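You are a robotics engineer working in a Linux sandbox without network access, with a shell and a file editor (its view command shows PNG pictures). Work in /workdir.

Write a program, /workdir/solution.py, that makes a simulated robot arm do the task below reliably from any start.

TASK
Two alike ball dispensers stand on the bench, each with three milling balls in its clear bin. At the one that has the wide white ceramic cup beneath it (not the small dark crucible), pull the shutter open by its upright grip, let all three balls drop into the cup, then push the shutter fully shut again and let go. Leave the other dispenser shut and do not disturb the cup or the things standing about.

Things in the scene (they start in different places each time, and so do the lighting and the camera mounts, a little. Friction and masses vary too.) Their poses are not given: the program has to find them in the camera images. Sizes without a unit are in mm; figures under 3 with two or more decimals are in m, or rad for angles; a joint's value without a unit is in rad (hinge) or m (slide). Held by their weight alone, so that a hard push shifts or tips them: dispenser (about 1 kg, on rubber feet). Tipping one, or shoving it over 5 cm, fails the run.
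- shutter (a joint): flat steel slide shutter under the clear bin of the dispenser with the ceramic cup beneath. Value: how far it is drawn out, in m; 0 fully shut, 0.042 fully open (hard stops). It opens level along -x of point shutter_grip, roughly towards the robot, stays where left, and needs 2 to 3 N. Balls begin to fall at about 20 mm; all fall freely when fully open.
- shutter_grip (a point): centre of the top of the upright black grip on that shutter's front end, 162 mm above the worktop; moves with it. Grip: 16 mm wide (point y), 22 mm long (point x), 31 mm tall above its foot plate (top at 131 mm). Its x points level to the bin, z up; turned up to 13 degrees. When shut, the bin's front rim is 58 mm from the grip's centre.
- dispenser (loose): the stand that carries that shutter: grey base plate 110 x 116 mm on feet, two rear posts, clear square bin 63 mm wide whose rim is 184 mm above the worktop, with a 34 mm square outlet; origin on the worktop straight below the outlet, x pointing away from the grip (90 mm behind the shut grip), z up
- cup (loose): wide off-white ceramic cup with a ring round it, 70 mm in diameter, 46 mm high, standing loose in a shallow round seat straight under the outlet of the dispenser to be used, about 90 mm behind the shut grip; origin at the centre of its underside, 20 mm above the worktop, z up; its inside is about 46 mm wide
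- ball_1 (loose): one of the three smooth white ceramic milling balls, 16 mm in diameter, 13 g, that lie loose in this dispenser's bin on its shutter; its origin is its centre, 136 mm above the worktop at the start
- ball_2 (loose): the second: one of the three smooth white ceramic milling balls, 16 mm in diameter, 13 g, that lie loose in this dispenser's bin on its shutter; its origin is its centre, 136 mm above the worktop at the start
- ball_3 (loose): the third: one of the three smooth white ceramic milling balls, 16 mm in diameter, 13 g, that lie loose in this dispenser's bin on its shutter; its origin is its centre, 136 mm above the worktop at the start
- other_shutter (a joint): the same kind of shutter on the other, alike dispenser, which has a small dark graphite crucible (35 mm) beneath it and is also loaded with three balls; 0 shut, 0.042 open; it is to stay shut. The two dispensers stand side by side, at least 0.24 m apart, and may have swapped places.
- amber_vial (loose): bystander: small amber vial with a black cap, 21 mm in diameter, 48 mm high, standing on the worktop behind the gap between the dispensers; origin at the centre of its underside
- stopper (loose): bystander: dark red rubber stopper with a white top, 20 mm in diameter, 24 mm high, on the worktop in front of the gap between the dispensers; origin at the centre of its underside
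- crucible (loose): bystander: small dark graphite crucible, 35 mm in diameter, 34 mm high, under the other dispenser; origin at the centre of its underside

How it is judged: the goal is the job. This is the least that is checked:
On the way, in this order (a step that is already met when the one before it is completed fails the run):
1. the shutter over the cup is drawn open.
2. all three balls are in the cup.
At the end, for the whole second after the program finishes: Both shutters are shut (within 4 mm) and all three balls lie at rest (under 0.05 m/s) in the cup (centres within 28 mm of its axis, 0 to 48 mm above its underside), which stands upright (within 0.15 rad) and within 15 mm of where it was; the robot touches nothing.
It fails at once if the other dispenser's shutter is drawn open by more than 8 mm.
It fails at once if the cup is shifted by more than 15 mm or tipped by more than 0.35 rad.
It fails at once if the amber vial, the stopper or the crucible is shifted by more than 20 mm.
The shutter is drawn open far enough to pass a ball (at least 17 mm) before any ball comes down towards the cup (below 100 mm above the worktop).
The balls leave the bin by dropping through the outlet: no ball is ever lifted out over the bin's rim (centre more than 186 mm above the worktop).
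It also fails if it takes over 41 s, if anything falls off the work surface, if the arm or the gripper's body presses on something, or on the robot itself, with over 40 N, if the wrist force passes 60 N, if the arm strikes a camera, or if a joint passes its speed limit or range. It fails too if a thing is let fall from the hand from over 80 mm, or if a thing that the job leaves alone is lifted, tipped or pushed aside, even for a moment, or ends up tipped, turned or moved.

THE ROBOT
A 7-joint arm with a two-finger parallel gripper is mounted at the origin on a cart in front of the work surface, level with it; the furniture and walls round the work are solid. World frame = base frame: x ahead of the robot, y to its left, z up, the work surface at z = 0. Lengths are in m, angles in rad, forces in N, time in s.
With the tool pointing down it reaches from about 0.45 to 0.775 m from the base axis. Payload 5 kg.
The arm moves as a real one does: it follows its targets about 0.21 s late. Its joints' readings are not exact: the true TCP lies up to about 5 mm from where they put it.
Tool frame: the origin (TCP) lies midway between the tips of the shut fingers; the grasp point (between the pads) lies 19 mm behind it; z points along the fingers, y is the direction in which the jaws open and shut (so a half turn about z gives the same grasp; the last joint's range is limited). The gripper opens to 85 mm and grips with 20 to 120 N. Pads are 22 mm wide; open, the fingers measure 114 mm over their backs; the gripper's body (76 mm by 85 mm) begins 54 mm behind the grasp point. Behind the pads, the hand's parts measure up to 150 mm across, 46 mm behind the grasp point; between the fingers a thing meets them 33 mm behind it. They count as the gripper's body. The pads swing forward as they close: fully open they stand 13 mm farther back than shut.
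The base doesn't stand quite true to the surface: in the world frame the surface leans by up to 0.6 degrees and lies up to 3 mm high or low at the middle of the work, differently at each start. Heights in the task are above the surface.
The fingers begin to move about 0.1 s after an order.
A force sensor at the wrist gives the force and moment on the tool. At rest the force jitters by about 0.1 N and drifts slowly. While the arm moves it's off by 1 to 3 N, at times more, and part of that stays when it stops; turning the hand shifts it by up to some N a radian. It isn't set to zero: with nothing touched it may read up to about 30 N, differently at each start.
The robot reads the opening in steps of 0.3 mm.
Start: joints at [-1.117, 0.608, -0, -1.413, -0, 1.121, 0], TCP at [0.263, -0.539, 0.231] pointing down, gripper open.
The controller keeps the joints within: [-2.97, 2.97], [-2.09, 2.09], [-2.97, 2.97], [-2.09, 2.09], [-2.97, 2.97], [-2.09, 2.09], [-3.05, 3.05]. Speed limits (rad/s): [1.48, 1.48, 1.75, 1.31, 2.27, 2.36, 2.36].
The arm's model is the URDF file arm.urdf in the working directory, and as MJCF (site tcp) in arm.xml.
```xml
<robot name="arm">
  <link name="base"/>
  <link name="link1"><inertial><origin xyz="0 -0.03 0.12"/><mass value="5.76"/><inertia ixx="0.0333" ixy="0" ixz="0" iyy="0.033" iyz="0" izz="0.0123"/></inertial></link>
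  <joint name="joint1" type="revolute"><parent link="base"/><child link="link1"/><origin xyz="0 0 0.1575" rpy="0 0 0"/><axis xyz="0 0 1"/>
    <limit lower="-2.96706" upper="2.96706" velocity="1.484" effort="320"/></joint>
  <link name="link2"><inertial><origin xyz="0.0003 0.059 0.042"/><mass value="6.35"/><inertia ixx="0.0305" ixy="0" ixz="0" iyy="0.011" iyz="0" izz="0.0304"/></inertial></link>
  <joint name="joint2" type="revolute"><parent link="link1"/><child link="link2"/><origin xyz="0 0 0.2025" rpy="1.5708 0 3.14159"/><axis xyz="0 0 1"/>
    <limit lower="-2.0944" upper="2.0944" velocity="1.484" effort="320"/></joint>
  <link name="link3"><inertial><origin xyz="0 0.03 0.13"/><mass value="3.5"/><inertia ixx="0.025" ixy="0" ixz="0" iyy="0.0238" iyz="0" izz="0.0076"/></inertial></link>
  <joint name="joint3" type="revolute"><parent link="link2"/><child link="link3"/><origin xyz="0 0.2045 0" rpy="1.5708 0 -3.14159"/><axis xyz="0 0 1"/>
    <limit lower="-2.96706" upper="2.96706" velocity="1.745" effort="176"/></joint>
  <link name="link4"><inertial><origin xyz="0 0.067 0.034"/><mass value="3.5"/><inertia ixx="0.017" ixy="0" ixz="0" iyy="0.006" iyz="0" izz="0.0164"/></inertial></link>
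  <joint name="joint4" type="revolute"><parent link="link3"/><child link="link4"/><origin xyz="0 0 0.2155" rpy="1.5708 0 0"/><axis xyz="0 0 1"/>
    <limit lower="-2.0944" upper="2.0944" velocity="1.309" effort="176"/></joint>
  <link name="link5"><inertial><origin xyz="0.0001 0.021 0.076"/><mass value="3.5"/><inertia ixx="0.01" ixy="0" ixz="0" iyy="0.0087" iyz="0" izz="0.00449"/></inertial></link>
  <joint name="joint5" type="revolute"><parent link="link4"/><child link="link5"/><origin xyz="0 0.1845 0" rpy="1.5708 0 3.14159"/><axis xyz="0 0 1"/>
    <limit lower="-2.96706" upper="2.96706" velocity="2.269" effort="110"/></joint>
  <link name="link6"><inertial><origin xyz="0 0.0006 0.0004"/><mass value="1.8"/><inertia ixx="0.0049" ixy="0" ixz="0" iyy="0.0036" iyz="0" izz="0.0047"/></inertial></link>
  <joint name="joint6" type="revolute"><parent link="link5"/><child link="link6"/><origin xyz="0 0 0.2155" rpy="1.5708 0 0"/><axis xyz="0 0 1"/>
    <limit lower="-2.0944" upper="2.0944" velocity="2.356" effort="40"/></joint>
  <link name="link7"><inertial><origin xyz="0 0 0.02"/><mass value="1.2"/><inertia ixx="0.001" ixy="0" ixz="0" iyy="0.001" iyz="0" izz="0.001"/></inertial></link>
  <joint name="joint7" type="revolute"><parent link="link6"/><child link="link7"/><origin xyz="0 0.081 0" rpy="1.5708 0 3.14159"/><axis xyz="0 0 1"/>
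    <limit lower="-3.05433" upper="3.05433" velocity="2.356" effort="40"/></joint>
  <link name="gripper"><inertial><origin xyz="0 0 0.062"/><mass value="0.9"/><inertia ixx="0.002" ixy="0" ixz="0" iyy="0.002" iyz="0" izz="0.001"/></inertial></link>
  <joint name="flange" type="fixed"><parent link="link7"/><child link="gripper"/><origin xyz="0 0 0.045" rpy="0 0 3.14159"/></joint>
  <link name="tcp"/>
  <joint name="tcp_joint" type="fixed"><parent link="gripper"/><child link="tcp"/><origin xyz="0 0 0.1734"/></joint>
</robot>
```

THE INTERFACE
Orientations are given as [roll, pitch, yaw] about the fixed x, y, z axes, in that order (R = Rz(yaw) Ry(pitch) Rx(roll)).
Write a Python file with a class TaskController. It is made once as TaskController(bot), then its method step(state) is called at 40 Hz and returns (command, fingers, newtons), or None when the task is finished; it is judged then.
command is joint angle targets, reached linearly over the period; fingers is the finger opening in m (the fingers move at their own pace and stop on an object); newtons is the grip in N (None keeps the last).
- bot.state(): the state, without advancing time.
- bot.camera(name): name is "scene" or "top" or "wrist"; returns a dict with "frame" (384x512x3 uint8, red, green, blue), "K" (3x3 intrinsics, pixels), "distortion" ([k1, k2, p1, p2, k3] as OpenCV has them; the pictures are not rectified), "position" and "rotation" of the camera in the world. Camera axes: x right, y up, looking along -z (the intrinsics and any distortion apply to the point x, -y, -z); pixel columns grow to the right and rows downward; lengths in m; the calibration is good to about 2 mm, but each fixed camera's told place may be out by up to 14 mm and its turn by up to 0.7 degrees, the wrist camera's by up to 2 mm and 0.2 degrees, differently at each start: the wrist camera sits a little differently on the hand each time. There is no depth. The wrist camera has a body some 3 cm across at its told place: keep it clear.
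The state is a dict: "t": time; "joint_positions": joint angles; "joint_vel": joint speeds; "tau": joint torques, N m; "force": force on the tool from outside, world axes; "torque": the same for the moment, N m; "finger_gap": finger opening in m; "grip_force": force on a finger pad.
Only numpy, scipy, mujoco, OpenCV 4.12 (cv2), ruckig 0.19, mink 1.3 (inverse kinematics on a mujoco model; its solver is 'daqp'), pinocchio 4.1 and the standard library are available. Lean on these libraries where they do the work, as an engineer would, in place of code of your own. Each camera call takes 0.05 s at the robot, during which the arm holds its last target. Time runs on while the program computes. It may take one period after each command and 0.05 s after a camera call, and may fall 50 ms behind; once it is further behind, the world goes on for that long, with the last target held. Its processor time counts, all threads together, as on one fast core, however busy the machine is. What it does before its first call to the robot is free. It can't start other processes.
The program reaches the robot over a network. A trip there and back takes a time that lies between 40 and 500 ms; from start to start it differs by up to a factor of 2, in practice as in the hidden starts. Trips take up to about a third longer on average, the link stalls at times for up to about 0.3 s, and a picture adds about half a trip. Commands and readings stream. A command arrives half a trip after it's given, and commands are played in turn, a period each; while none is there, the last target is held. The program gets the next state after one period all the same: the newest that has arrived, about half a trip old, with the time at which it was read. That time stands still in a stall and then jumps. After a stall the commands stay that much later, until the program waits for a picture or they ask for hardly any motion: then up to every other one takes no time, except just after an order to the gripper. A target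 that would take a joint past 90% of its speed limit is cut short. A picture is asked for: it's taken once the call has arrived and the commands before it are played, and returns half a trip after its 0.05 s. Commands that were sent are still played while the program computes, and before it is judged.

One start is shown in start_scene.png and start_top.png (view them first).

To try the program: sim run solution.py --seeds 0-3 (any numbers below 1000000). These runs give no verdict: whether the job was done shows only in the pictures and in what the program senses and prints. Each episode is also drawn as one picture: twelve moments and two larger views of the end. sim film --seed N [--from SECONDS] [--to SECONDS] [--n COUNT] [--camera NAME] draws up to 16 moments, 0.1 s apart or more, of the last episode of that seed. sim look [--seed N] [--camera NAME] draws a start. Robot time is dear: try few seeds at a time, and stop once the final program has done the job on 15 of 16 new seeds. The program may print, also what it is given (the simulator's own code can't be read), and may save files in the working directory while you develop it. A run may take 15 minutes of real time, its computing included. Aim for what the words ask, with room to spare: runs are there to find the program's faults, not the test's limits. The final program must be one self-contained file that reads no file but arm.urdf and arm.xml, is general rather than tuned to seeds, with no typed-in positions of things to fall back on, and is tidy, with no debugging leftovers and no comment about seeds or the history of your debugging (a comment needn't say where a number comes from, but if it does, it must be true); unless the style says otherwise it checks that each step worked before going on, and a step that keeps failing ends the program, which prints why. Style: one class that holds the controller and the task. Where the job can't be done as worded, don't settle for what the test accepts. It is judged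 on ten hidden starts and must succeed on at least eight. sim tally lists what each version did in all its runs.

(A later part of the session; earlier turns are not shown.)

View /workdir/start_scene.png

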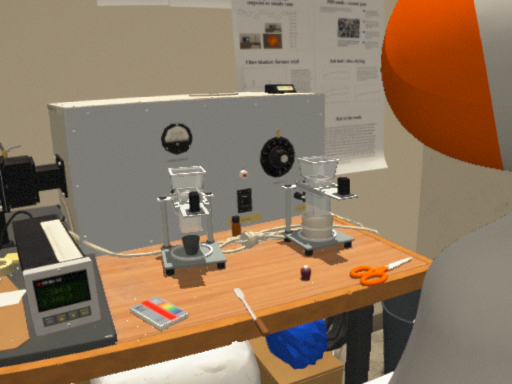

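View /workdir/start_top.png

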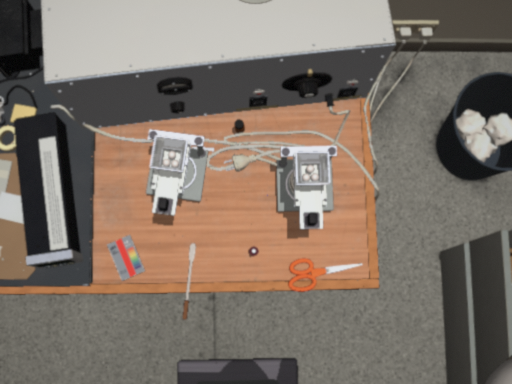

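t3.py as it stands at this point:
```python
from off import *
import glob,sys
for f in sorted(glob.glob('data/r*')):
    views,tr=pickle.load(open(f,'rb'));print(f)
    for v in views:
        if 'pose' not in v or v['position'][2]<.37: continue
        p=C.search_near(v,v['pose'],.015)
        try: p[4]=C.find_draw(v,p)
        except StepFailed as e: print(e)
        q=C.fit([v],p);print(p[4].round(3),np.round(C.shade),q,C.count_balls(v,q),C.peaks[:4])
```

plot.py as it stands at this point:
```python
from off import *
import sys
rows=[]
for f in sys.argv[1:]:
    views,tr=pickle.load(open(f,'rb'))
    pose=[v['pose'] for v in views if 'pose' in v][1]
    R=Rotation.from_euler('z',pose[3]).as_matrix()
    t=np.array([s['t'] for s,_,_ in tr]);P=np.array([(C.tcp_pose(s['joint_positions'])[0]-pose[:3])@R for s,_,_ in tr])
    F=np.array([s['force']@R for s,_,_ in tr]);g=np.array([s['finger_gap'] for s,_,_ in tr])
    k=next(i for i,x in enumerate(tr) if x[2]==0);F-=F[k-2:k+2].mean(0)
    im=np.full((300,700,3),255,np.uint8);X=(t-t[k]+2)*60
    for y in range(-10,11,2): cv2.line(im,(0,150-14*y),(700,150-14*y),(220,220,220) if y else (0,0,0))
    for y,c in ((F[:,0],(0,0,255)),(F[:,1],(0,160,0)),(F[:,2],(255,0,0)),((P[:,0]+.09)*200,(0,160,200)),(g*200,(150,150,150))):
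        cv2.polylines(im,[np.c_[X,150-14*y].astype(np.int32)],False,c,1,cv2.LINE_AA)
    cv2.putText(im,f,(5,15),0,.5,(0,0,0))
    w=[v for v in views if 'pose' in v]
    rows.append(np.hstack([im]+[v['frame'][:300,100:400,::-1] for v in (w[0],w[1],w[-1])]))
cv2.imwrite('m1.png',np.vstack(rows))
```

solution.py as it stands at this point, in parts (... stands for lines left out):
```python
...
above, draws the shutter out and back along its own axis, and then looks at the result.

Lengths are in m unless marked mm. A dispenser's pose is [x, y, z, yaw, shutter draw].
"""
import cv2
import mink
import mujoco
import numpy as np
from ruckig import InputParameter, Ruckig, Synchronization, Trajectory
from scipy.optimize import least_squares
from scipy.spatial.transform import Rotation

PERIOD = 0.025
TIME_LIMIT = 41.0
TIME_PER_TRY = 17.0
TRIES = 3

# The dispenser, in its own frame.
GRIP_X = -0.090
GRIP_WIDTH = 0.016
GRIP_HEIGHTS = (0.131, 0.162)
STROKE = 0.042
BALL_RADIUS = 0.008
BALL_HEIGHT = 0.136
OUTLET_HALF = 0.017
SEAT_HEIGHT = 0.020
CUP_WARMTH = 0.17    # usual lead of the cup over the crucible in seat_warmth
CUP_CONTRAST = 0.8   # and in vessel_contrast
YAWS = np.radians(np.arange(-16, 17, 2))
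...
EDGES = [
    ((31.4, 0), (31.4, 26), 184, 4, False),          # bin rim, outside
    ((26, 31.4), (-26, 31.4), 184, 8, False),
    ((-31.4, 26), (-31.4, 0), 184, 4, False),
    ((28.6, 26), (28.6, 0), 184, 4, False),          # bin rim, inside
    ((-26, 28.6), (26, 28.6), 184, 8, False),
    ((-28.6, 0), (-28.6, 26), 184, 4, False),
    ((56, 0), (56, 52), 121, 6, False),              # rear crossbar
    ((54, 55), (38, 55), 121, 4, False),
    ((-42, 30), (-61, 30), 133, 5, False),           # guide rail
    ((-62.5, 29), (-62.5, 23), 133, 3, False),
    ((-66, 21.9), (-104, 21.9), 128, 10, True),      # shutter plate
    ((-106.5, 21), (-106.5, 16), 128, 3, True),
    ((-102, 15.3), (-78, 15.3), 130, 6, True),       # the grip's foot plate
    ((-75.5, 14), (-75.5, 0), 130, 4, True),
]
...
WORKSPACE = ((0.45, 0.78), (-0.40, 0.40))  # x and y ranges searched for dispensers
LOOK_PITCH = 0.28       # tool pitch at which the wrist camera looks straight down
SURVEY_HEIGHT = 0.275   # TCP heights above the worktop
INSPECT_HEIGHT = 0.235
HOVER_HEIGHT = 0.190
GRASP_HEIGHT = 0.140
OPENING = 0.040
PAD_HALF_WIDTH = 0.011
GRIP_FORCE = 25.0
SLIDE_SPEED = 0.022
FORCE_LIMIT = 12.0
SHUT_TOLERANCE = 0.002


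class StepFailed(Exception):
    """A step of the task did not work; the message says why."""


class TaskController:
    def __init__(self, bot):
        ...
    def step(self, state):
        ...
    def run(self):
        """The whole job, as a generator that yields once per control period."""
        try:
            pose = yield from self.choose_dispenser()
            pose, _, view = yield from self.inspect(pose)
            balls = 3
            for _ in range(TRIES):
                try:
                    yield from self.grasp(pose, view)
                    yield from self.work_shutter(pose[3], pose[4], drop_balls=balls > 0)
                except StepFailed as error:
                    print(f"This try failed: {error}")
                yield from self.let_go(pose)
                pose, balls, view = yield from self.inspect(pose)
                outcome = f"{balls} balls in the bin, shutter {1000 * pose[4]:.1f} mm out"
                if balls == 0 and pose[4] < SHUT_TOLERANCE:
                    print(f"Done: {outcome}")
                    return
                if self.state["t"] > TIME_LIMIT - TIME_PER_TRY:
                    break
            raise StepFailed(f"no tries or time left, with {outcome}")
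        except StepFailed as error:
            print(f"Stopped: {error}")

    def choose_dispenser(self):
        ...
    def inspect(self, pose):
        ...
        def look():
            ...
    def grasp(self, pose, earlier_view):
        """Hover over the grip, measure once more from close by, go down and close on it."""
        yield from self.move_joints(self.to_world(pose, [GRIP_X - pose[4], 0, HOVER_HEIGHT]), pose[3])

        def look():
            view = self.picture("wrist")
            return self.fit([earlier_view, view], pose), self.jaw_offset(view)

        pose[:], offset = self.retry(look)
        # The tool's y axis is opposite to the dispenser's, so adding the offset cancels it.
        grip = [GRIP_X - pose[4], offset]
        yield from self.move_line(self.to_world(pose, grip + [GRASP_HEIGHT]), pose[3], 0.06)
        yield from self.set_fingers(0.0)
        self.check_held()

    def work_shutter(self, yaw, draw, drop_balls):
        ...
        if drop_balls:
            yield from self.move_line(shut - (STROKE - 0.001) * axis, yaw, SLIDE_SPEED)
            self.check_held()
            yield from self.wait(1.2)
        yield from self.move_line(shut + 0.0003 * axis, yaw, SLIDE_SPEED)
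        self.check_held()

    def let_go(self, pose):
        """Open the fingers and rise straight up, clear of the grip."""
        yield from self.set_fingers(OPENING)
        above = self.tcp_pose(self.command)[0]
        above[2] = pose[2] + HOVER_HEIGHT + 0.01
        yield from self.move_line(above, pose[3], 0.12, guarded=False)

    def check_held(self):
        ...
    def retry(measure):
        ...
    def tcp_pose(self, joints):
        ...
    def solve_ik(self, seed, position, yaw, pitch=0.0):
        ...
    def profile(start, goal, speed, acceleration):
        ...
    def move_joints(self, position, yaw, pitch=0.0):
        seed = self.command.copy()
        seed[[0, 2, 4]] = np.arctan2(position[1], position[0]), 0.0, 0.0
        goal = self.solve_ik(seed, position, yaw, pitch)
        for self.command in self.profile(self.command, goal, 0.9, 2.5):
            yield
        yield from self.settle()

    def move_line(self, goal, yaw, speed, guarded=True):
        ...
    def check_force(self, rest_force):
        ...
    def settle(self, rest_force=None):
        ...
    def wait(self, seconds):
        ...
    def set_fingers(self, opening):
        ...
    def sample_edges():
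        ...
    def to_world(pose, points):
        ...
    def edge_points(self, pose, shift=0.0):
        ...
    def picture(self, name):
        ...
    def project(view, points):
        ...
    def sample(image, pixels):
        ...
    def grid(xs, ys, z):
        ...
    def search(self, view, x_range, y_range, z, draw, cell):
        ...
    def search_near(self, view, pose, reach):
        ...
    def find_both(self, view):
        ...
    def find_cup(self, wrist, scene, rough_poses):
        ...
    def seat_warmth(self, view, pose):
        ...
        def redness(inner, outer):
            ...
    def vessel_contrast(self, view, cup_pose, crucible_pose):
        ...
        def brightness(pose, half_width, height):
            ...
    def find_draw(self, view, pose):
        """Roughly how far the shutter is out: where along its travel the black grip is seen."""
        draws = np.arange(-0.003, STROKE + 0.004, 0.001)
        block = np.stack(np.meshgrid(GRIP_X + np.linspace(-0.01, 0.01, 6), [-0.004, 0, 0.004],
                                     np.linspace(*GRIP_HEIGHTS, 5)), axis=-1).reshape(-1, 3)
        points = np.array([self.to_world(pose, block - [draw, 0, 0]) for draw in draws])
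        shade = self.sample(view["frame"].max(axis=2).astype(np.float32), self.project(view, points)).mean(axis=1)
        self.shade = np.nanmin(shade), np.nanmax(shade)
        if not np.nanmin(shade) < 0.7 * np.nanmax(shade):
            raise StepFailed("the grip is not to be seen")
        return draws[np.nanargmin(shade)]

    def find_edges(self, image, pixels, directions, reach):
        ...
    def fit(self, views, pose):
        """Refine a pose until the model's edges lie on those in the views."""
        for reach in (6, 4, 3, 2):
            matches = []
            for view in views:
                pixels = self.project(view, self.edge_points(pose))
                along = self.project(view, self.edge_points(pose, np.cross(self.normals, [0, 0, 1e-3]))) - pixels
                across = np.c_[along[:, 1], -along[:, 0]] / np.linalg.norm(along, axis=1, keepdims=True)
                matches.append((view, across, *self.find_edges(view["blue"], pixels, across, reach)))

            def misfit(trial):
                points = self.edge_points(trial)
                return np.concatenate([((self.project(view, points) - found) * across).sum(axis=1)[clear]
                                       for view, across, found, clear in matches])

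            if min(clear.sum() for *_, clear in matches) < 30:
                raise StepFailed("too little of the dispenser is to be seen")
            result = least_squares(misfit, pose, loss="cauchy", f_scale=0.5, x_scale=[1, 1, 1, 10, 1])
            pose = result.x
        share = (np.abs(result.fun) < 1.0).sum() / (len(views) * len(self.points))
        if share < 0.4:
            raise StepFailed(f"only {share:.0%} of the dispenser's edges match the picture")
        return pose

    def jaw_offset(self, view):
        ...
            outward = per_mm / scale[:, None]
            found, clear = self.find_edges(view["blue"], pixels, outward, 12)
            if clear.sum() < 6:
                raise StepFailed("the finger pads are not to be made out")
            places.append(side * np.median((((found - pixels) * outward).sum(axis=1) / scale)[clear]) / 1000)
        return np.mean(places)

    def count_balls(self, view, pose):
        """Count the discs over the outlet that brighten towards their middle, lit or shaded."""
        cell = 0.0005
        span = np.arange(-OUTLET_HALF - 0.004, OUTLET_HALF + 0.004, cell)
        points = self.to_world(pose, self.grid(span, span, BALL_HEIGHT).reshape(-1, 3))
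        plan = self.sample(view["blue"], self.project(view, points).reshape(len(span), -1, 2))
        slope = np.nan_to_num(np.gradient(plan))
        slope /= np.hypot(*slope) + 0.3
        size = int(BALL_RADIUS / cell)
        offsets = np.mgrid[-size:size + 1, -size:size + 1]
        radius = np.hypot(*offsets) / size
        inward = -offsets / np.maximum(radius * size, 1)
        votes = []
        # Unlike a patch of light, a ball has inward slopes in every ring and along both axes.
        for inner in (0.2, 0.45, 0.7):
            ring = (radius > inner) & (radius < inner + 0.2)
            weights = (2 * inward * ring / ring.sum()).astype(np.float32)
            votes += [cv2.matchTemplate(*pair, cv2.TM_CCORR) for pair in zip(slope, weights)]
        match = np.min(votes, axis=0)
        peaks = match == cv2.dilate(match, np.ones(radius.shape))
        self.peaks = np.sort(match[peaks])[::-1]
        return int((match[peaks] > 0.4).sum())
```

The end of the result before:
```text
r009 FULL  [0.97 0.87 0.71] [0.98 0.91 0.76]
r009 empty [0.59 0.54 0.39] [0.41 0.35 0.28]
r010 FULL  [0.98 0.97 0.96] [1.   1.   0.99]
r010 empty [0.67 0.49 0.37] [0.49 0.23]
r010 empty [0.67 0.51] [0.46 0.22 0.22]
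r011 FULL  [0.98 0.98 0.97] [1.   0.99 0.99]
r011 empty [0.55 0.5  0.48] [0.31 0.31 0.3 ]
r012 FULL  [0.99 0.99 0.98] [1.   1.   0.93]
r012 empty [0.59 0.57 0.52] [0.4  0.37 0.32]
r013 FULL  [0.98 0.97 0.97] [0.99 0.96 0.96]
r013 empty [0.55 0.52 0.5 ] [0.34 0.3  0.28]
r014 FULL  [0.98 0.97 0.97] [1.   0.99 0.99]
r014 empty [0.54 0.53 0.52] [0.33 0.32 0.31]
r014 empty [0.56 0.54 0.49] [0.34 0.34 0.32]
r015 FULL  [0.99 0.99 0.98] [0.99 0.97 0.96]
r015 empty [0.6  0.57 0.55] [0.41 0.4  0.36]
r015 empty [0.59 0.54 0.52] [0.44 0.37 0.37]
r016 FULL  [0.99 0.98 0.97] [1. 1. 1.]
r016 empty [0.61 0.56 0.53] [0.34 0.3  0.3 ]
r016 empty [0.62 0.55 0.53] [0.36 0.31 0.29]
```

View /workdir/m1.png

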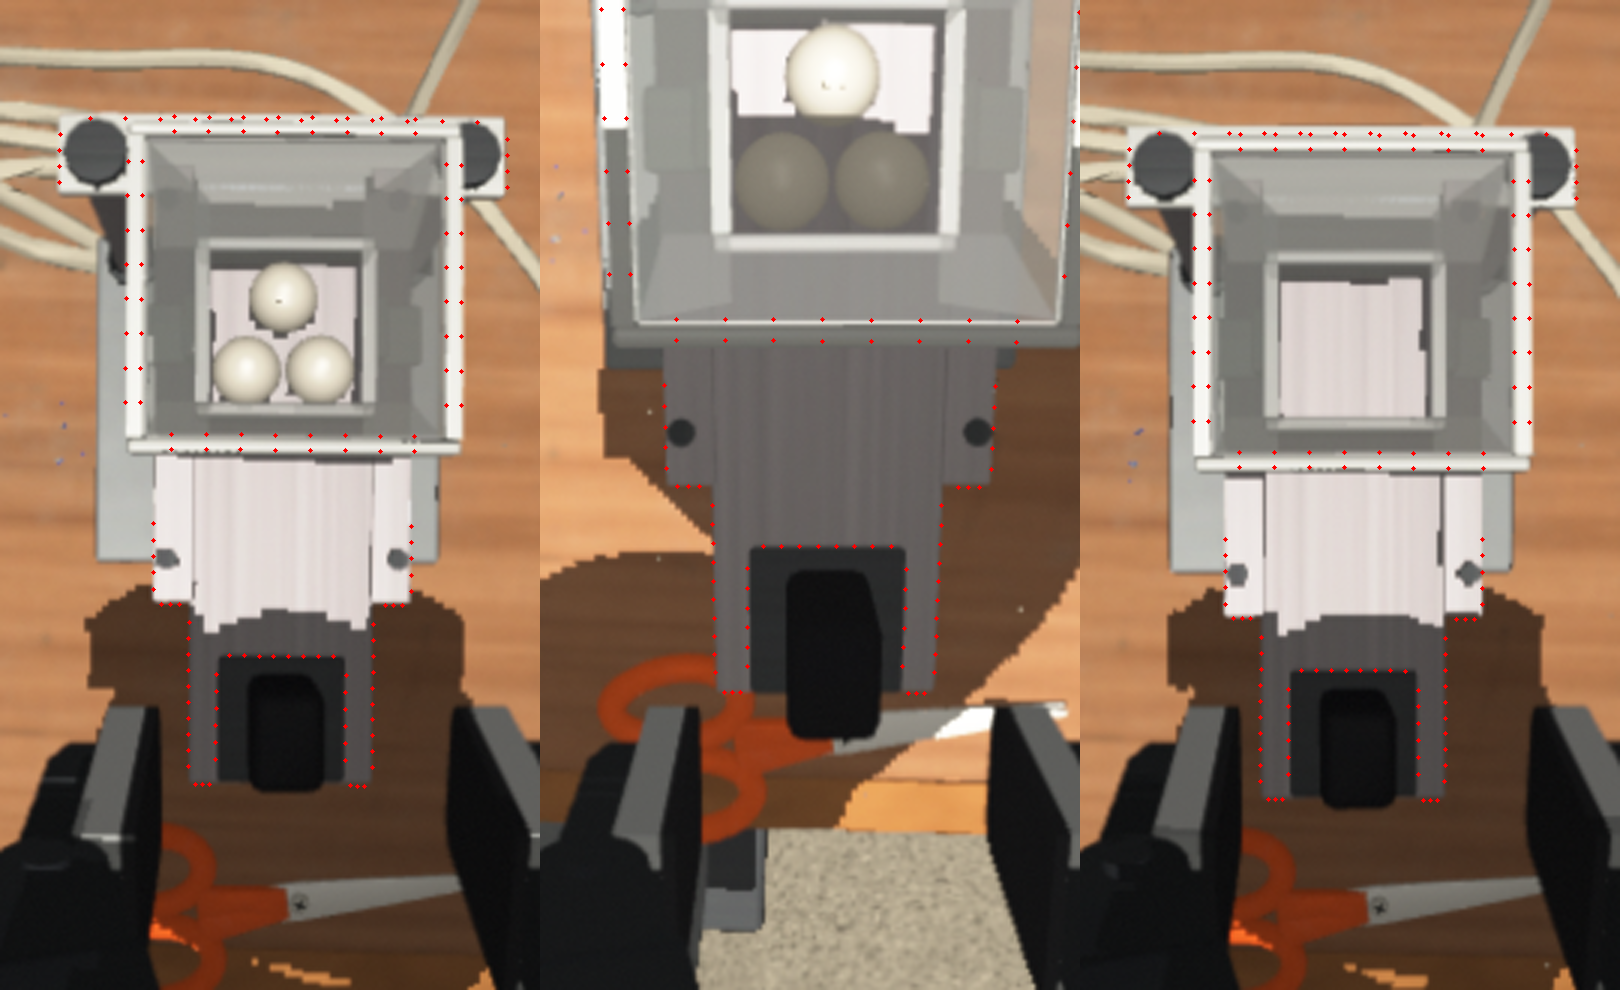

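```bash
cd /workdir; python3 - <<'E'
s=open('solution.py').read()
a=s.index('    def count_balls(')
s=s[:a]+'''    def count_balls(self, view, pose):
        """Count the discs over the outlet that brighten towards their middle, lit or shaded."""
        cell = 0.0005
        span = np.arange(-OUTLET_HALF - 0.003, OUTLET_HALF + 0.003, cell)
        points = self.to_world(pose, self.grid(span, span, BALL_HEIGHT).reshape(-1, 3))
        plan = self.sample(view["blue"], self.project(view, points).reshape(len(span), -1, 2))
        slope = np.array(np.gradient(np.log(plan + 1)))
        slope /= np.maximum(np.hypot(*slope), 0.002)
        size = int(BALL_RADIUS / cell)
        offsets = np.mgrid[-size:size + 1, -size:size + 1]
        radius = np.hypot(*offsets)
        ring = (radius > 0.25 * size) & (radius < 0.85 * size)
        windows = sliding_window_view(slope, ring.shape, axis=(1, 2))[..., ring]
        inward = -offsets[:, ring] / radius[ring]
        share = (np.einsum("aijk,ak->ijk", windows, inward) > 0.92).mean(axis=2)
        return cv2.connectedComponents((share > 0.62).astype(np.uint8))[0] - 1
'''
s=s.replace("import numpy as np\n","import numpy as np\nfrom numpy.lib.stride_tricks import sliding_window_view\n")
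s=s.replace('f_scale=0.5,','f_scale=reach / 4,')
a=s.index('        yield from self.set_fingers(0.0)');b=s.index('    def let_go(')
s=s[:a]+'''        free_force = np.array(self.state["force"])
        for self.fingers in np.arange(OPENING, GRIP_WIDTH - 0.004, -CLOSE_SPEED * PERIOD):
            yield
        yield from self.set_fingers(0.0)
        self.check_held()
        return free_force

    def work_shutter(self, pose, free_force, drop_balls):
        """Draw the held shutter open and wait for the balls, if asked; then push it shut."""
        yaw, draw = pose[3:]
        if drop_balls:
            draw += yield from self.slide(STROKE - 0.001 - draw, yaw, free_force)
            yield from self.wait(1.2)
        yield from self.slide(-draw - 0.0005, yaw, free_force)

    def slide(self, distance, yaw, free_force):
        """Draw the held shutter out by a distance (in if negative); return how far it went.

        The hand yields sideways and vertically, keeping a light downward press, so that a slide
        that is not quite level neither lifts nor turns the dispenser. It halts at a hard stop.
        """
        axes = Rotation.from_euler("z", yaw).as_matrix()
        start = self.tcp_pose(self.command)[0]
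        offset = np.zeros(3)
        read_at = self.state["t"]
        for (travel,) in self.profile([0.0], [distance], SLIDE_SPEED, 2 * SLIDE_SPEED):
            force = (self.state["force"] - free_force) @ axes
            if force[0] * np.sign(distance) > STOP_FORCE or np.linalg.norm(force) > FORCE_LIMIT:
                self.command = np.array(self.state["joint_positions"])
                break
            elapsed, read_at = min(self.state["t"] - read_at, 2 * PERIOD), self.state["t"]
            offset[0] = -travel
            offset[1:] = np.clip(offset[1:] + YIELD_RATE * elapsed * (force[1:] - [0, PRESS]), -0.002, 0.002)
            self.command = self.solve_ik(self.command, start + axes @ offset, yaw)
            yield
        yield from self.settle()
        self.check_held()
        moved = (start - self.tcp_pose(self.command)[0]) @ axes[:, 0]
        if abs(moved - distance) > 0.004:
            raise StepFailed(f"the shutter stuck after {1000 * abs(moved):.0f} mm")
        return moved

'''+s[b:]
s=s.replace('''                    yield from self.grasp(pose, view)
                    yield from self.work_shutter(pose[3], pose[4], drop_balls=balls > 0)''','''                    free_force = yield from self.grasp(pose, view)
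                    yield from self.work_shutter(pose, free_force, drop_balls=balls > 0)''')
s=s.replace('''"""Hover over the grip, measure once more from close by, go down and close on it."""''','''"""Hover over the grip, refine the pose (in place) from close by, go down and close on it.

        Returns the wrist force read just before touching.
        """''')
s=s.replace('''SLIDE_SPEED = 0.022
FORCE_LIMIT = 12.0
''','''CLOSE_SPEED = 0.035
SLIDE_SPEED = 0.015
PRESS = 2.5             # N, downwards on the grip while sliding
YIELD_RATE = 7e-5       # m/s per N across the slide
STOP_FORCE = 6.0        # N along the slide that mean a hard stop or a jam
FORCE_LIMIT = 14.0      # N in any direction
''').replace("TIME_PER_TRY = 17.0","TIME_PER_TRY = 19.0")
s=s.replace("        self.shade = np.nanmin(shade), np.nanmax(shade)\n","")
open('solution.py','w').write(s)
E
sed -i 's/np.round(C.shade),//; s/,C.peaks\[:4\]//' t3.py; python3 t3.py; sed -i 's/X=(t-t\[k\]+2)\*60/X=(t-t[k]+1.5)*55/; s/F-=F\[k-2:k+2\]/F-=F[k-34:k-30]/' plot.py
cat solution.py dbg_tail.py > dbg.py; sim run dbg.py --seeds 3,7,10,11 | grep -v drawn; python3 plot.py $(ls data/r* | tail -4); sim tally | tail -2
```

View /workdir/m1.png

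```text
data/r009.pkl
-0.001 [ 0.5693  0.1049  0.0019 -0.1933 -0.0004] 3
0.0 [ 0.5691  0.1051  0.0015 -0.1975 -0.0002] 0
data/r010.pkl
-0.001 [ 0.5759 -0.1757  0.0025  0.1924 -0.0003] 3
0.039 [ 0.5759 -0.1754  0.0029  0.1904  0.0404] 0
0.039 [ 0.5759 -0.1754  0.0023  0.1896  0.0406] 0
data/r011.pkl
-0.001 [ 0.5612 -0.1773  0.0004  0.0277 -0.0003] 3
0.0 [ 0.5584 -0.1765 -0.0003  0.026  -0.0006] 0
data/r012.pkl
0.0 [ 0.5609 -0.1522  0.0035  0.1007 -0.0003] 3
0.0 [ 0.5611 -0.1518  0.0042  0.0976 -0.0004] 0
data/r013.pkl
0.0 [ 0.5985 -0.1594  0.005  -0.2241 -0.    ] 3
0.0 [ 0.5987 -0.159   0.0053 -0.2275  0.0002] 0
data/r014.pkl
-0.001 [ 0.5613 -0.1817 -0.0003 -0.1074 -0.0006] 3
0.0 [ 0.5616 -0.1811 -0.0012 -0.1136 -0.0004] 0
-0.001 [ 0.5614 -0.1809 -0.0003 -0.117  -0.0007] 0
data/r015.pkl
-0.001 [ 0.5734 -0.1557  0.0028 -0.1294 -0.0007] 3
0.0 [ 0.5734 -0.1553  0.003  -0.1345 -0.0005] 0
-0.001 [ 0.5733 -0.155   0.0036 -0.1402 -0.0011] 0
data/r016.pkl
-0.001 [ 0.5749  0.1416  0.002   0.12   -0.0003] 3
-0.001 [ 0.5748  0.1415  0.0021  0.1197 -0.0003] 0
-0.001 [ 0.5747  0.1416  0.0021  0.118  -0.0003] 0
seed 3: ran (23.88 s, 0.34 s of it while the program computed)
  peaks (forces smoothed over 0.04 s; joint_speed as a share of its limit): {'wrist_N': 6.67, 'joint_speed': 0.6}
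  printed:
    t=4.9 fit [ 0.5607 -0.1773  0.0006  0.0278 -0.0008]
    balls 3
    t=6.5 fit [ 0.5612 -0.1775 -0.0009  0.0265 -0.0005]
    jaw 0.55
    t=9.7 held 0.01548 25.00999242067337
    t=13.4 held 0.01548 24.797449707984924
    t=18.6 held 0.01548 25.395650267601013
    t=22.3 fit [ 0.5606 -0.1771  0.      0.0234 -0.0011]
    balls 0
    Done: 0 balls in the bin, shutter -1.1 mm out
seed 7: ran (23.77 s, 0.24 s of it while the program computed)
  peaks (forces smoothed over 0.04 s; joint_speed as a share of its limit): {'wrist_N': 6.62, 'joint_speed': 0.6}
  printed:
    t=4.8 fit [ 0.5734 -0.1557  0.0027 -0.1294 -0.0007]
    balls 3
    t=6.5 fit [ 0.5736 -0.1558  0.0023 -0.13   -0.0006]
    jaw -0.15
    t=9.6 held 0.01548 25.02675712108612
    t=13.5 held 0.01548 24.722157418727875
    t=18.5 held 0.01548 25.146934390068054
    t=22.3 fit [ 0.5733 -0.1554  0.004  -0.1352 -0.001 ]
    balls 0
    Done: 0 balls in the bin, shutter -1.0 mm out
seed 10: ran (23.39 s, 0.37 s of it while the program computed)
  peaks (forces smoothed over 0.04 s; joint_speed as a share of its limit): {'wrist_N': 8.15, 'joint_speed': 0.6}
  printed:
    t=4.7 fit [ 0.6029 -0.1482  0.0014 -0.1234 -0.0003]
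    balls 3
    t=6.5 fit [ 0.6029 -0.1483  0.0017 -0.1251 -0.0001]
    jaw -0.97
    t=9.6 held 0.01548 25.17865151166916
    t=13.4 held 0.01548 25.065507888793945
    t=18.4 held 0.01548 25.275477468967438
    t=21.9 fit [ 0.6031 -0.1481  0.0014 -0.1289 -0.0001]
    balls 0
    Done: 0 balls in the bin, shutter -0.1 mm out
seed 11: ran (24.07 s, 0.42 s of it while the program computed)
  peaks (forces smoothed over 0.04 s; joint_speed as a share of its limit): {'wrist_N': 6.16, 'joint_speed': 0.6}
  printed:
    t=4.9 fit [ 0.5965 -0.1961 -0.0004 -0.0238 -0.0004]
    balls 3
    t=6.6 fit [ 0.5964 -0.196  -0.0004 -0.0226 -0.0005]
    jaw 0.74
    t=9.8 held 0.01548 25.087399184703827
    t=13.6 held 0.01548 24.930992424488068
    t=18.8 held 0.01548 25.331522226333618
    t=22.5 fit [ 0.5966 -0.1961  0.0001 -0.0243 -0.0004]
    balls 0
    Done: 0 balls in the bin, shutter -0.4 mm out
4 run
version 7, dbg.py: 4 runs, on seeds 3,7,10-11; peak wrist force 8 N, highest fall 82 mm, largest shift of a thing to be left alone 0 mm
The program as it stands hasn't run.
```

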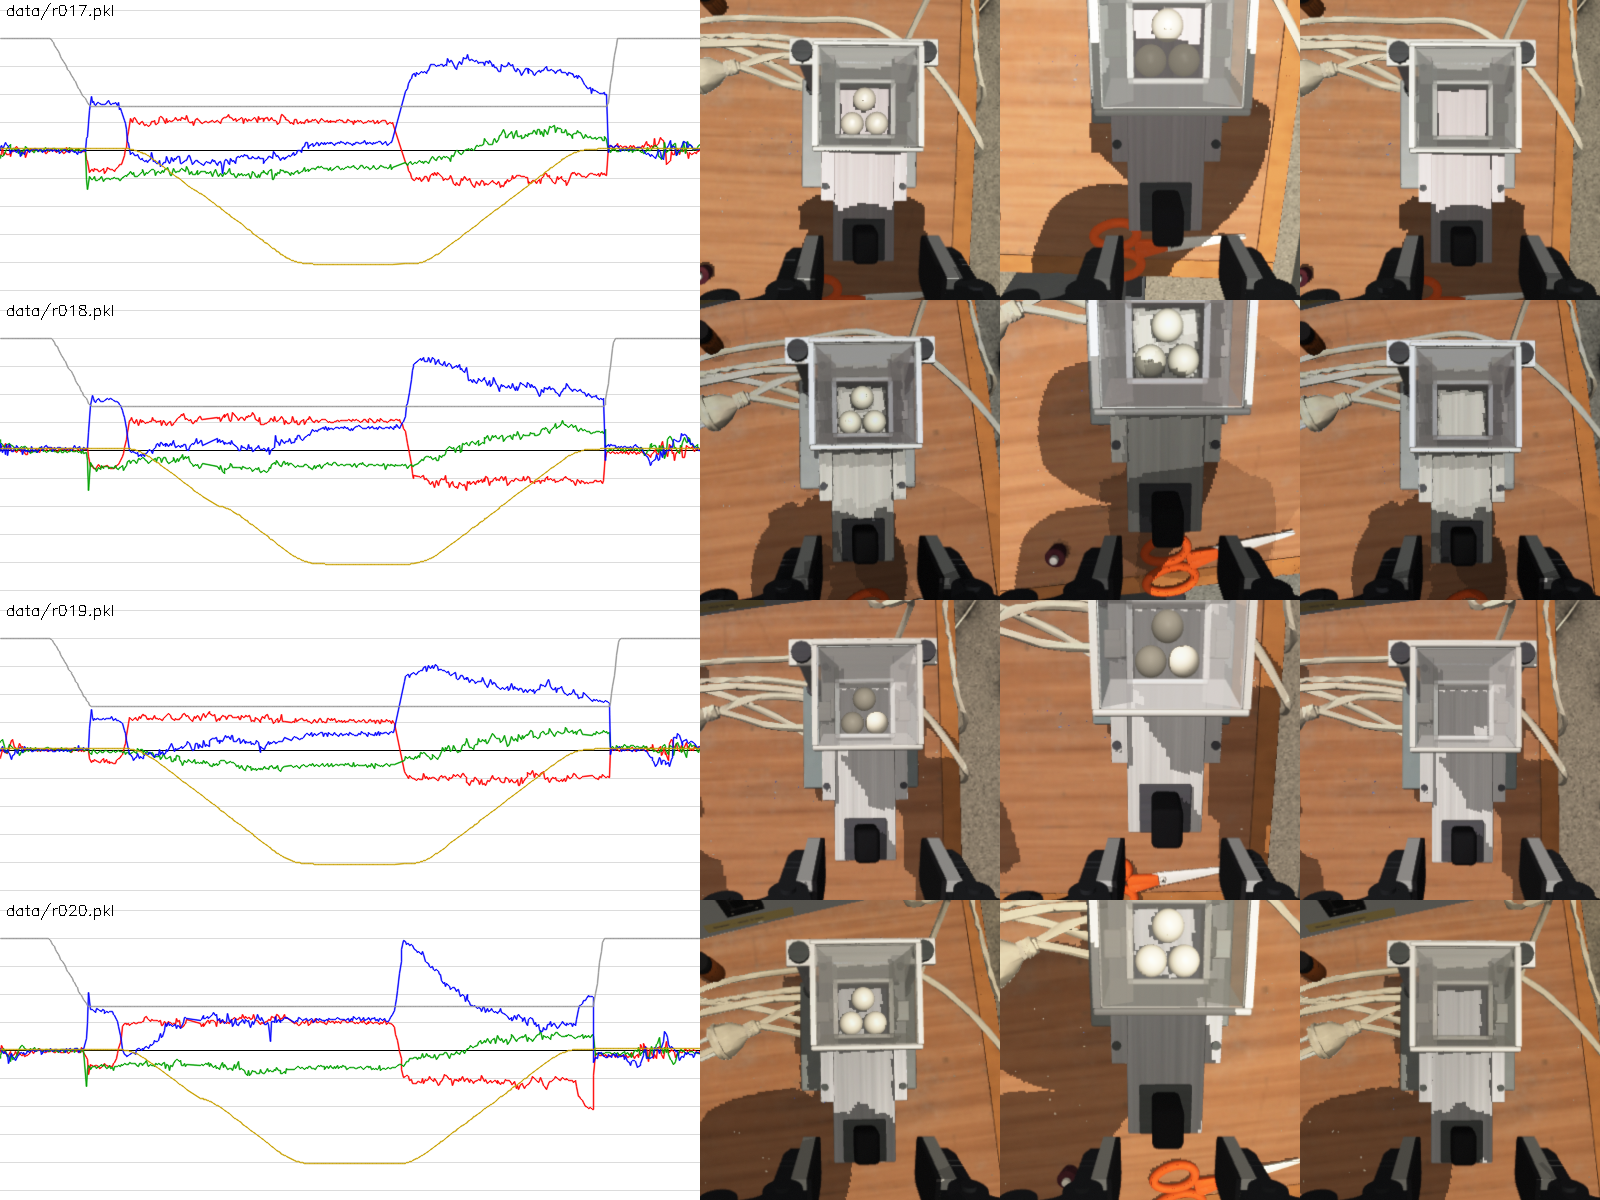

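```bash
cd /workdir; python3 - <<'E'
s=open('solution.py').read()
s=s.replace("TIME_PER_TRY = 19.0\n","TIME_TO_EMPTY = 18.0   # s to allow for a further try that opens and shuts the shutter\nTIME_TO_SHUT = 14.0    # and for one that only shuts it\n")
s=s.replace("TIME_LIMIT - TIME_PER_TRY:","TIME_LIMIT - (TIME_TO_EMPTY if balls else TIME_TO_SHUT):")
s=s.replace("SLIDE_SPEED = 0.015","SLIDE_SPEED = 0.017").replace("PRESS = 2.5 ","PRESS = 2.0 ").replace("self.wait(1.2)","self.wait(0.8)").replace("pose[3], 0.06)","pose[3], 0.07)")
s=s.replace('''        for self.fingers in np.arange(OPENING, GRIP_WIDTH - 0.004, -CLOSE_SPEED * PERIOD):
            yield
''','''        for opening in np.arange(GRIP_WIDTH + 0.012, GRIP_WIDTH - 0.004, -CLOSE_SPEED * PERIOD):
            self.fingers = opening
            yield
''')
s=s.replace('''        for self.command in self.profile(self.command, goal, 0.9, 2.5):
            yield
''','''        for joints in self.profile(self.command, goal, 0.9, 2.5):
            self.command = joints
            yield
''')
s=s.replace("        # The tool's y axis is opposite to the dispenser's, so adding the offset cancels it.\n","        # Tool y is opposite to the dispenser's y, so this puts the grip where the jaws' middle is seen.\n")
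open('solution.py','w').write(s)
E
sed -n 1,300p solution.py; sim run solution.py --seeds 100-107
```

```text
"""Empty the ball dispenser that stands over the ceramic cup, then shut it again.

An edge model of the dispenser is matched to the top camera's picture to find both dispensers
roughly, and to the wrist camera's pictures to place them exactly. The hand takes the grip from
above, draws the shutter out and back along its own axis, and then looks at the result.

Lengths are in m unless marked mm. A dispenser's pose is [x, y, z, yaw, shutter draw].
"""
import cv2
import mink
import mujoco
import numpy as np
from numpy.lib.stride_tricks import sliding_window_view
from ruckig import InputParameter, Ruckig, Synchronization, Trajectory
from scipy.optimize import least_squares
from scipy.spatial.transform import Rotation

PERIOD = 0.025
TIME_LIMIT = 41.0
TIME_TO_EMPTY = 18.0   # s to allow for a further try that opens and shuts the shutter
TIME_TO_SHUT = 14.0    # and for one that only shuts it
TRIES = 3

# The dispenser, in its own frame.
GRIP_X = -0.090
GRIP_WIDTH = 0.016
GRIP_HEIGHTS = (0.131, 0.162)
STROKE = 0.042
BALL_RADIUS = 0.008
BALL_HEIGHT = 0.136
OUTLET_HALF = 0.017
SEAT_HEIGHT = 0.020
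CUP_WARMTH = 0.17    # usual lead of the cup over the crucible in seat_warmth
CUP_CONTRAST = 0.8   # and in vessel_contrast
YAWS = np.radians(np.arange(-16, 17, 2))
# Straight edges seen from above, in mm, brighter on their left and mirrored about y = 0:
# (from x, y), (to x, y), height, number of samples, whether it moves with the shutter.
EDGES = [
    ((31.4, 0), (31.4, 26), 184, 4, False),          # bin rim, outside
    ((26, 31.4), (-26, 31.4), 184, 8, False),
    ((-31.4, 26), (-31.4, 0), 184, 4, False),
    ((28.6, 26), (28.6, 0), 184, 4, False),          # bin rim, inside
    ((-26, 28.6), (26, 28.6), 184, 8, False),
    ((-28.6, 0), (-28.6, 26), 184, 4, False),
    ((56, 0), (56, 52), 121, 6, False),              # rear crossbar
    ((54, 55), (38, 55), 121, 4, False),
    ((-42, 30), (-61, 30), 133, 5, False),           # guide rail
    ((-62.5, 29), (-62.5, 23), 133, 3, False),
    ((-66, 21.9), (-104, 21.9), 128, 10, True),      # shutter plate
    ((-106.5, 21), (-106.5, 16), 128, 3, True),
    ((-102, 15.3), (-78, 15.3), 130, 6, True),       # the grip's foot plate
    ((-75.5, 14), (-75.5, 0), 130, 4, True),
]

# The hand.
WORKSPACE = ((0.45, 0.78), (-0.40, 0.40))  # x and y ranges searched for dispensers
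LOOK_PITCH = 0.28       # tool pitch at which the wrist camera looks straight down
SURVEY_HEIGHT = 0.275   # TCP heights above the worktop
INSPECT_HEIGHT = 0.235
HOVER_HEIGHT = 0.190
GRASP_HEIGHT = 0.140
OPENING = 0.040
PAD_HALF_WIDTH = 0.011
GRIP_FORCE = 25.0
CLOSE_SPEED = 0.035
SLIDE_SPEED = 0.017
PRESS = 2.0             # N, downwards on the grip while sliding
YIELD_RATE = 7e-5       # m/s per N across the slide
STOP_FORCE = 6.0        # N along the slide that mean a hard stop or a jam
FORCE_LIMIT = 14.0      # N in any direction
SHUT_TOLERANCE = 0.002


class StepFailed(Exception):
    """A step of the task did not work; the message says why."""


class TaskController:
    def __init__(self, bot):
        self.bot = bot
        model = mujoco.MjModel.from_xml_path("arm.xml")
        self.arm = mink.Configuration(model)
        self.arm_limits = [mink.ConfigurationLimit(model)]
        self.tcp_task = mink.FrameTask("tcp", "site", position_cost=1.0, orientation_cost=1.0)
        self.points, self.normals, self.slides = self.sample_edges()
        self.state = bot.state()
        self.command = np.array(self.state["joint_positions"])
        self.fingers = OPENING
        self.script = self.run()

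    def step(self, state):
        self.state = state
        try:
            next(self.script)
        except StopIteration:
            return None
        return self.command, self.fingers, GRIP_FORCE

    # ------------------------------------------------------------------ the task

    def run(self):
        """The whole job, as a generator that yields once per control period."""
        try:
            pose = yield from self.choose_dispenser()
            pose, _, view = yield from self.inspect(pose)
            balls = 3
            for _ in range(TRIES):
                try:
                    free_force = yield from self.grasp(pose, view)
                    yield from self.work_shutter(pose, free_force, drop_balls=balls > 0)
                except StepFailed as error:
                    print(f"This try failed: {error}")
                yield from self.let_go(pose)
                pose, balls, view = yield from self.inspect(pose)
                outcome = f"{balls} balls in the bin, shutter {1000 * pose[4]:.1f} mm out"
                if balls == 0 and pose[4] < SHUT_TOLERANCE:
                    print(f"Done: {outcome}")
                    return
                if self.state["t"] > TIME_LIMIT - (TIME_TO_EMPTY if balls else TIME_TO_SHUT):
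                    break
            raise StepFailed(f"no tries or time left, with {outcome}")
        except StepFailed as error:
            print(f"Stopped: {error}")

    def choose_dispenser(self):
        """Find both dispensers, look under them from between the two, return the cup's one."""
        rough = self.retry(lambda: self.find_both(self.picture("top")))
        scene = self.picture("scene")
        middle = (rough[0][:3] + rough[1][:3]) / 2
        yield from self.move_joints(middle + [-0.05, 0, SURVEY_HEIGHT], 0.0, LOOK_PITCH)
        return self.retry(lambda: self.find_cup(self.picture("wrist"), scene, rough))

    def inspect(self, pose):
        """Look straight down on the dispenser; return its pose, its ball count and the view."""
        yield from self.move_joints(self.to_world(pose, [-0.08, 0, INSPECT_HEIGHT]), pose[3], LOOK_PITCH)

        def look():
            view = self.picture("wrist")
            found = self.search_near(view, pose, 0.015)
            found[4] = self.find_draw(view, found)
            found = self.fit([view], found)
            return found, self.count_balls(view, found), view

        return self.retry(look)

    def grasp(self, pose, earlier_view):
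        """Hover over the grip, refine the pose (in place) from close by, go down and close on it.

        Returns the wrist force read just before touching.
        """
        yield from self.move_joints(self.to_world(pose, [GRIP_X - pose[4], 0, HOVER_HEIGHT]), pose[3])

        def look():
            view = self.picture("wrist")
            return self.fit([earlier_view, view], pose), self.jaw_offset(view)

        pose[:], offset = self.retry(look)
        # Tool y is opposite to the dispenser's y, so this puts the grip where the jaws' middle is seen.
        grip = [GRIP_X - pose[4], offset]
        yield from self.move_line(self.to_world(pose, grip + [GRASP_HEIGHT]), pose[3], 0.07)
        free_force = np.array(self.state["force"])
        for opening in np.arange(GRIP_WIDTH + 0.012, GRIP_WIDTH - 0.004, -CLOSE_SPEED * PERIOD):
            self.fingers = opening
            yield
        yield from self.set_fingers(0.0)
        self.check_held()
        return free_force

    def work_shutter(self, pose, free_force, drop_balls):
        """Draw the held shutter open and wait for the balls, if asked; then push it shut."""
        yaw, draw = pose[3:]
        if drop_balls:
            draw += yield from self.slide(STROKE - 0.001 - draw, yaw, free_force)
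            yield from self.wait(0.8)
        yield from self.slide(-draw - 0.0005, yaw, free_force)

    def slide(self, distance, yaw, free_force):
        """Draw the held shutter out by a distance (in if negative); return how far it went.

        The hand yields sideways and vertically, keeping a light downward press, so that a slide
        that is not quite level neither lifts nor turns the dispenser. It halts at a hard stop.
        """
        axes = Rotation.from_euler("z", yaw).as_matrix()
        start = self.tcp_pose(self.command)[0]
        offset = np.zeros(3)
        read_at = self.state["t"]
        for (travel,) in self.profile([0.0], [distance], SLIDE_SPEED, 2 * SLIDE_SPEED):
            force = (self.state["force"] - free_force) @ axes
            if force[0] * np.sign(distance) > STOP_FORCE or np.linalg.norm(force) > FORCE_LIMIT:
                self.command = np.array(self.state["joint_positions"])
                break
            elapsed, read_at = min(self.state["t"] - read_at, 2 * PERIOD), self.state["t"]
            offset[0] = -travel
            offset[1:] = np.clip(offset[1:] + YIELD_RATE * elapsed * (force[1:] - [0, PRESS]), -0.002, 0.002)
            self.command = self.solve_ik(self.command, start + axes @ offset, yaw)
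            yield
        yield from self.settle()
        self.check_held()
        moved = (start - self.tcp_pose(self.command)[0]) @ axes[:, 0]
        if abs(moved - distance) > 0.004:
            raise StepFailed(f"the shutter stuck after {1000 * abs(moved):.0f} mm")
        return moved

    def let_go(self, pose):
        """Open the fingers and rise straight up, clear of the grip."""
        yield from self.set_fingers(OPENING)
        above = self.tcp_pose(self.command)[0]
        above[2] = pose[2] + HOVER_HEIGHT + 0.01
        yield from self.move_line(above, pose[3], 0.12, guarded=False)

    def check_held(self):
        gap = self.state["finger_gap"]
        if abs(gap - GRIP_WIDTH) > 0.004:
            raise StepFailed(f"the grip is not between the pads (gap {1000 * gap:.1f} mm)")

    @staticmethod
    def retry(measure):
        """Repeat a measurement until it works, TRIES times at most."""
        for _ in range(TRIES - 1):
            try:
                return measure()
            except StepFailed as error:
                print(f"Looking again: {error}")
        return measure()

    # ------------------------------------------------------------------ motion

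    def tcp_pose(self, joints):
        self.arm.update(joints)
        pose = self.arm.get_transform_frame_to_world("tcp", "site")
        return pose.translation().copy(), pose.rotation().as_matrix()

    def solve_ik(self, seed, position, yaw, pitch=0.0):
        """Joints for a downward tool whose x axis heads along yaw, tipped forward by pitch."""
        rotation = mink.SO3.from_rpy_radians(np.pi, -pitch, yaw)
        self.tcp_task.set_target(mink.SE3.from_rotation_and_translation(rotation, position))
        self.arm.update(seed)
        for _ in range(50):
            if np.linalg.norm(self.tcp_task.compute_error(self.arm)) < 1e-5:
                return self.arm.q
            change = mink.solve_ik(self.arm, [self.tcp_task], 1.0, "daqp", 1e-3, limits=self.arm_limits)
            self.arm.integrate_inplace(change, 1.0)
        raise StepFailed(f"the arm cannot reach {np.round(position, 3)}")

    @staticmethod
    def profile(start, goal, speed, acceleration):
        """Samples, a period apart, of a jerk-limited straight move from rest to rest."""
        size = len(start)
        request = InputParameter(size)
        request.current_position, request.target_position = list(start), list(goal)
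        request.max_velocity = [speed] * size
        request.max_acceleration = [acceleration] * size
        request.max_jerk = [5 * acceleration] * size
        request.synchronization = Synchronization.Phase
        path = Trajectory(size)
        Ruckig(size).calculate(request, path)
        times = np.append(np.arange(PERIOD, path.duration, PERIOD), path.duration)
        return [np.array(path.at_time(t)[0]) for t in times]

    def move_joints(self, position, yaw, pitch=0.0):
        seed = self.command.copy()
        seed[[0, 2, 4]] = np.arctan2(position[1], position[0]), 0.0, 0.0
        goal = self.solve_ik(seed, position, yaw, pitch)
        for joints in self.profile(self.command, goal, 0.9, 2.5):
            self.command = joints
            yield
        yield from self.settle()

    def move_line(self, goal, yaw, speed, guarded=True):
        """Move the upright tool in a straight line; if guarded, stop when it meets resistance."""
        start = self.tcp_pose(self.command)[0]
        rest_force = np.array(self.state["force"]) if guarded else None
        for position in self.profile(start, goal, speed, 4 * speed):
            self.command = self.solve_ik(self.command, position, yaw)
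            yield
            self.check_force(rest_force)
        yield from self.settle(rest_force)

    def check_force(self, rest_force):
        if rest_force is None:
            return
        load = np.linalg.norm(self.state["force"] - rest_force)
        if load > FORCE_LIMIT:
            self.command = np.array(self.state["joint_positions"])
            raise StepFailed(f"the hand met a force of {load:.0f} N")

    def settle(self, rest_force=None):
        """Hold the target until the arm stands still at it, allowing for its give under load."""
        deadline = self.state["t"] + 2.5
        while True:
            before = self.state["joint_positions"]
            for _ in self.wait(0.09):
                yield
                self.check_force(rest_force)
            joints = self.state["joint_positions"]
            if np.abs(joints - before).max() < 5e-4 and np.abs(joints - self.command).max() < 3e-3:
                return
            if self.state["t"] > deadline:
                raise StepFailed("the arm did not arrive at its target")

seed 100: ran (21.89 s, 0.28 s of it while the program computed)
  peaks (forces smoothed over 0.04 s; joint_speed as a share of its limit): {'wrist_N': 7.27, 'joint_speed': 0.61}
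  printed:
    Done: 0 balls in the bin, shutter -0.0 mm out
seed 101: ran (21.93 s, 0.26 s of it while the program computed)
  peaks (forces smoothed over 0.04 s; joint_speed as a share of its limit): {'wrist_N': 6.21, 'joint_speed': 0.61}
  printed:
    Done: 0 balls in the bin, shutter -1.2 mm out
seed 102: ran (22.63 s, 0.34 s of it while the program computed)
  peaks (forces smoothed over 0.04 s; joint_speed as a share of its limit): {'wrist_N': 6.33, 'joint_speed': 0.61}
  printed:
    Done: 0 balls in the bin, shutter -0.3 mm out
seed 103: ran (22.98 s, 0.36 s of it while the program computed)
  peaks (forces smoothed over 0.04 s; joint_speed as a share of its limit): {'wrist_N': 5.83, 'joint_speed': 0.61}
  printed:
    Done: 0 balls in the bin, shutter -0.9 mm out
seed 104: ran (21.8 s, 0.26 s of it while the program computed)
  peaks (forces smoothed over 0.04 s; joint_speed as a share of its limit): {'wrist_N': 6.84, 'joint_speed': 0.61}
  printed:
    Done: 0 balls in the bin, shutter -0.4 mm out
seed 105: ran (22.08 s, 0.28 s of it while the program computed)
  peaks (forces smoothed over 0.04 s; joint_speed as a share of its limit): {'wrist_N': 6.95, 'joint_speed': 0.6}
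  printed:
    Done: 0 balls in the bin, shutter -0.4 mm out
seed 106: ran (22.3 s, 0.33 s of it while the program computed)
  peaks (forces smoothed over 0.04 s; joint_speed as a share of its limit): {'wrist_N': 5.43, 'joint_speed': 0.6}
  printed:
    Done: 0 balls in the bin, shutter -0.6 mm out
seed 107: ran (22.37 s, 0.28 s of it while the program computed)
  peaks (forces smoothed over 0.04 s; joint_speed as a share of its limit): {'wrist_N': 6.58, 'joint_speed': 0.61}
  printed:
    Done: 0 balls in the bin, shutter -0.2 mm out
seed 100 drawn, picture: /workdir/pics/film_31_100.png
seed 101 drawn, picture: /workdir/pics/film_31_101.png
seed 102 drawn, picture: /workdir/pics/film_31_102.png
seed 103 drawn, picture: /workdir/pics/film_31_103.png
seed 104 drawn, picture: /workdir/pics/film_31_104.png
seed 105 drawn, picture: /workdir/pics/film_31_105.png
seed 106 drawn, picture: /workdir/pics/film_31_106.png
seed 107 drawn, picture: /workdir/pics/film_31_107.png
8 run
```

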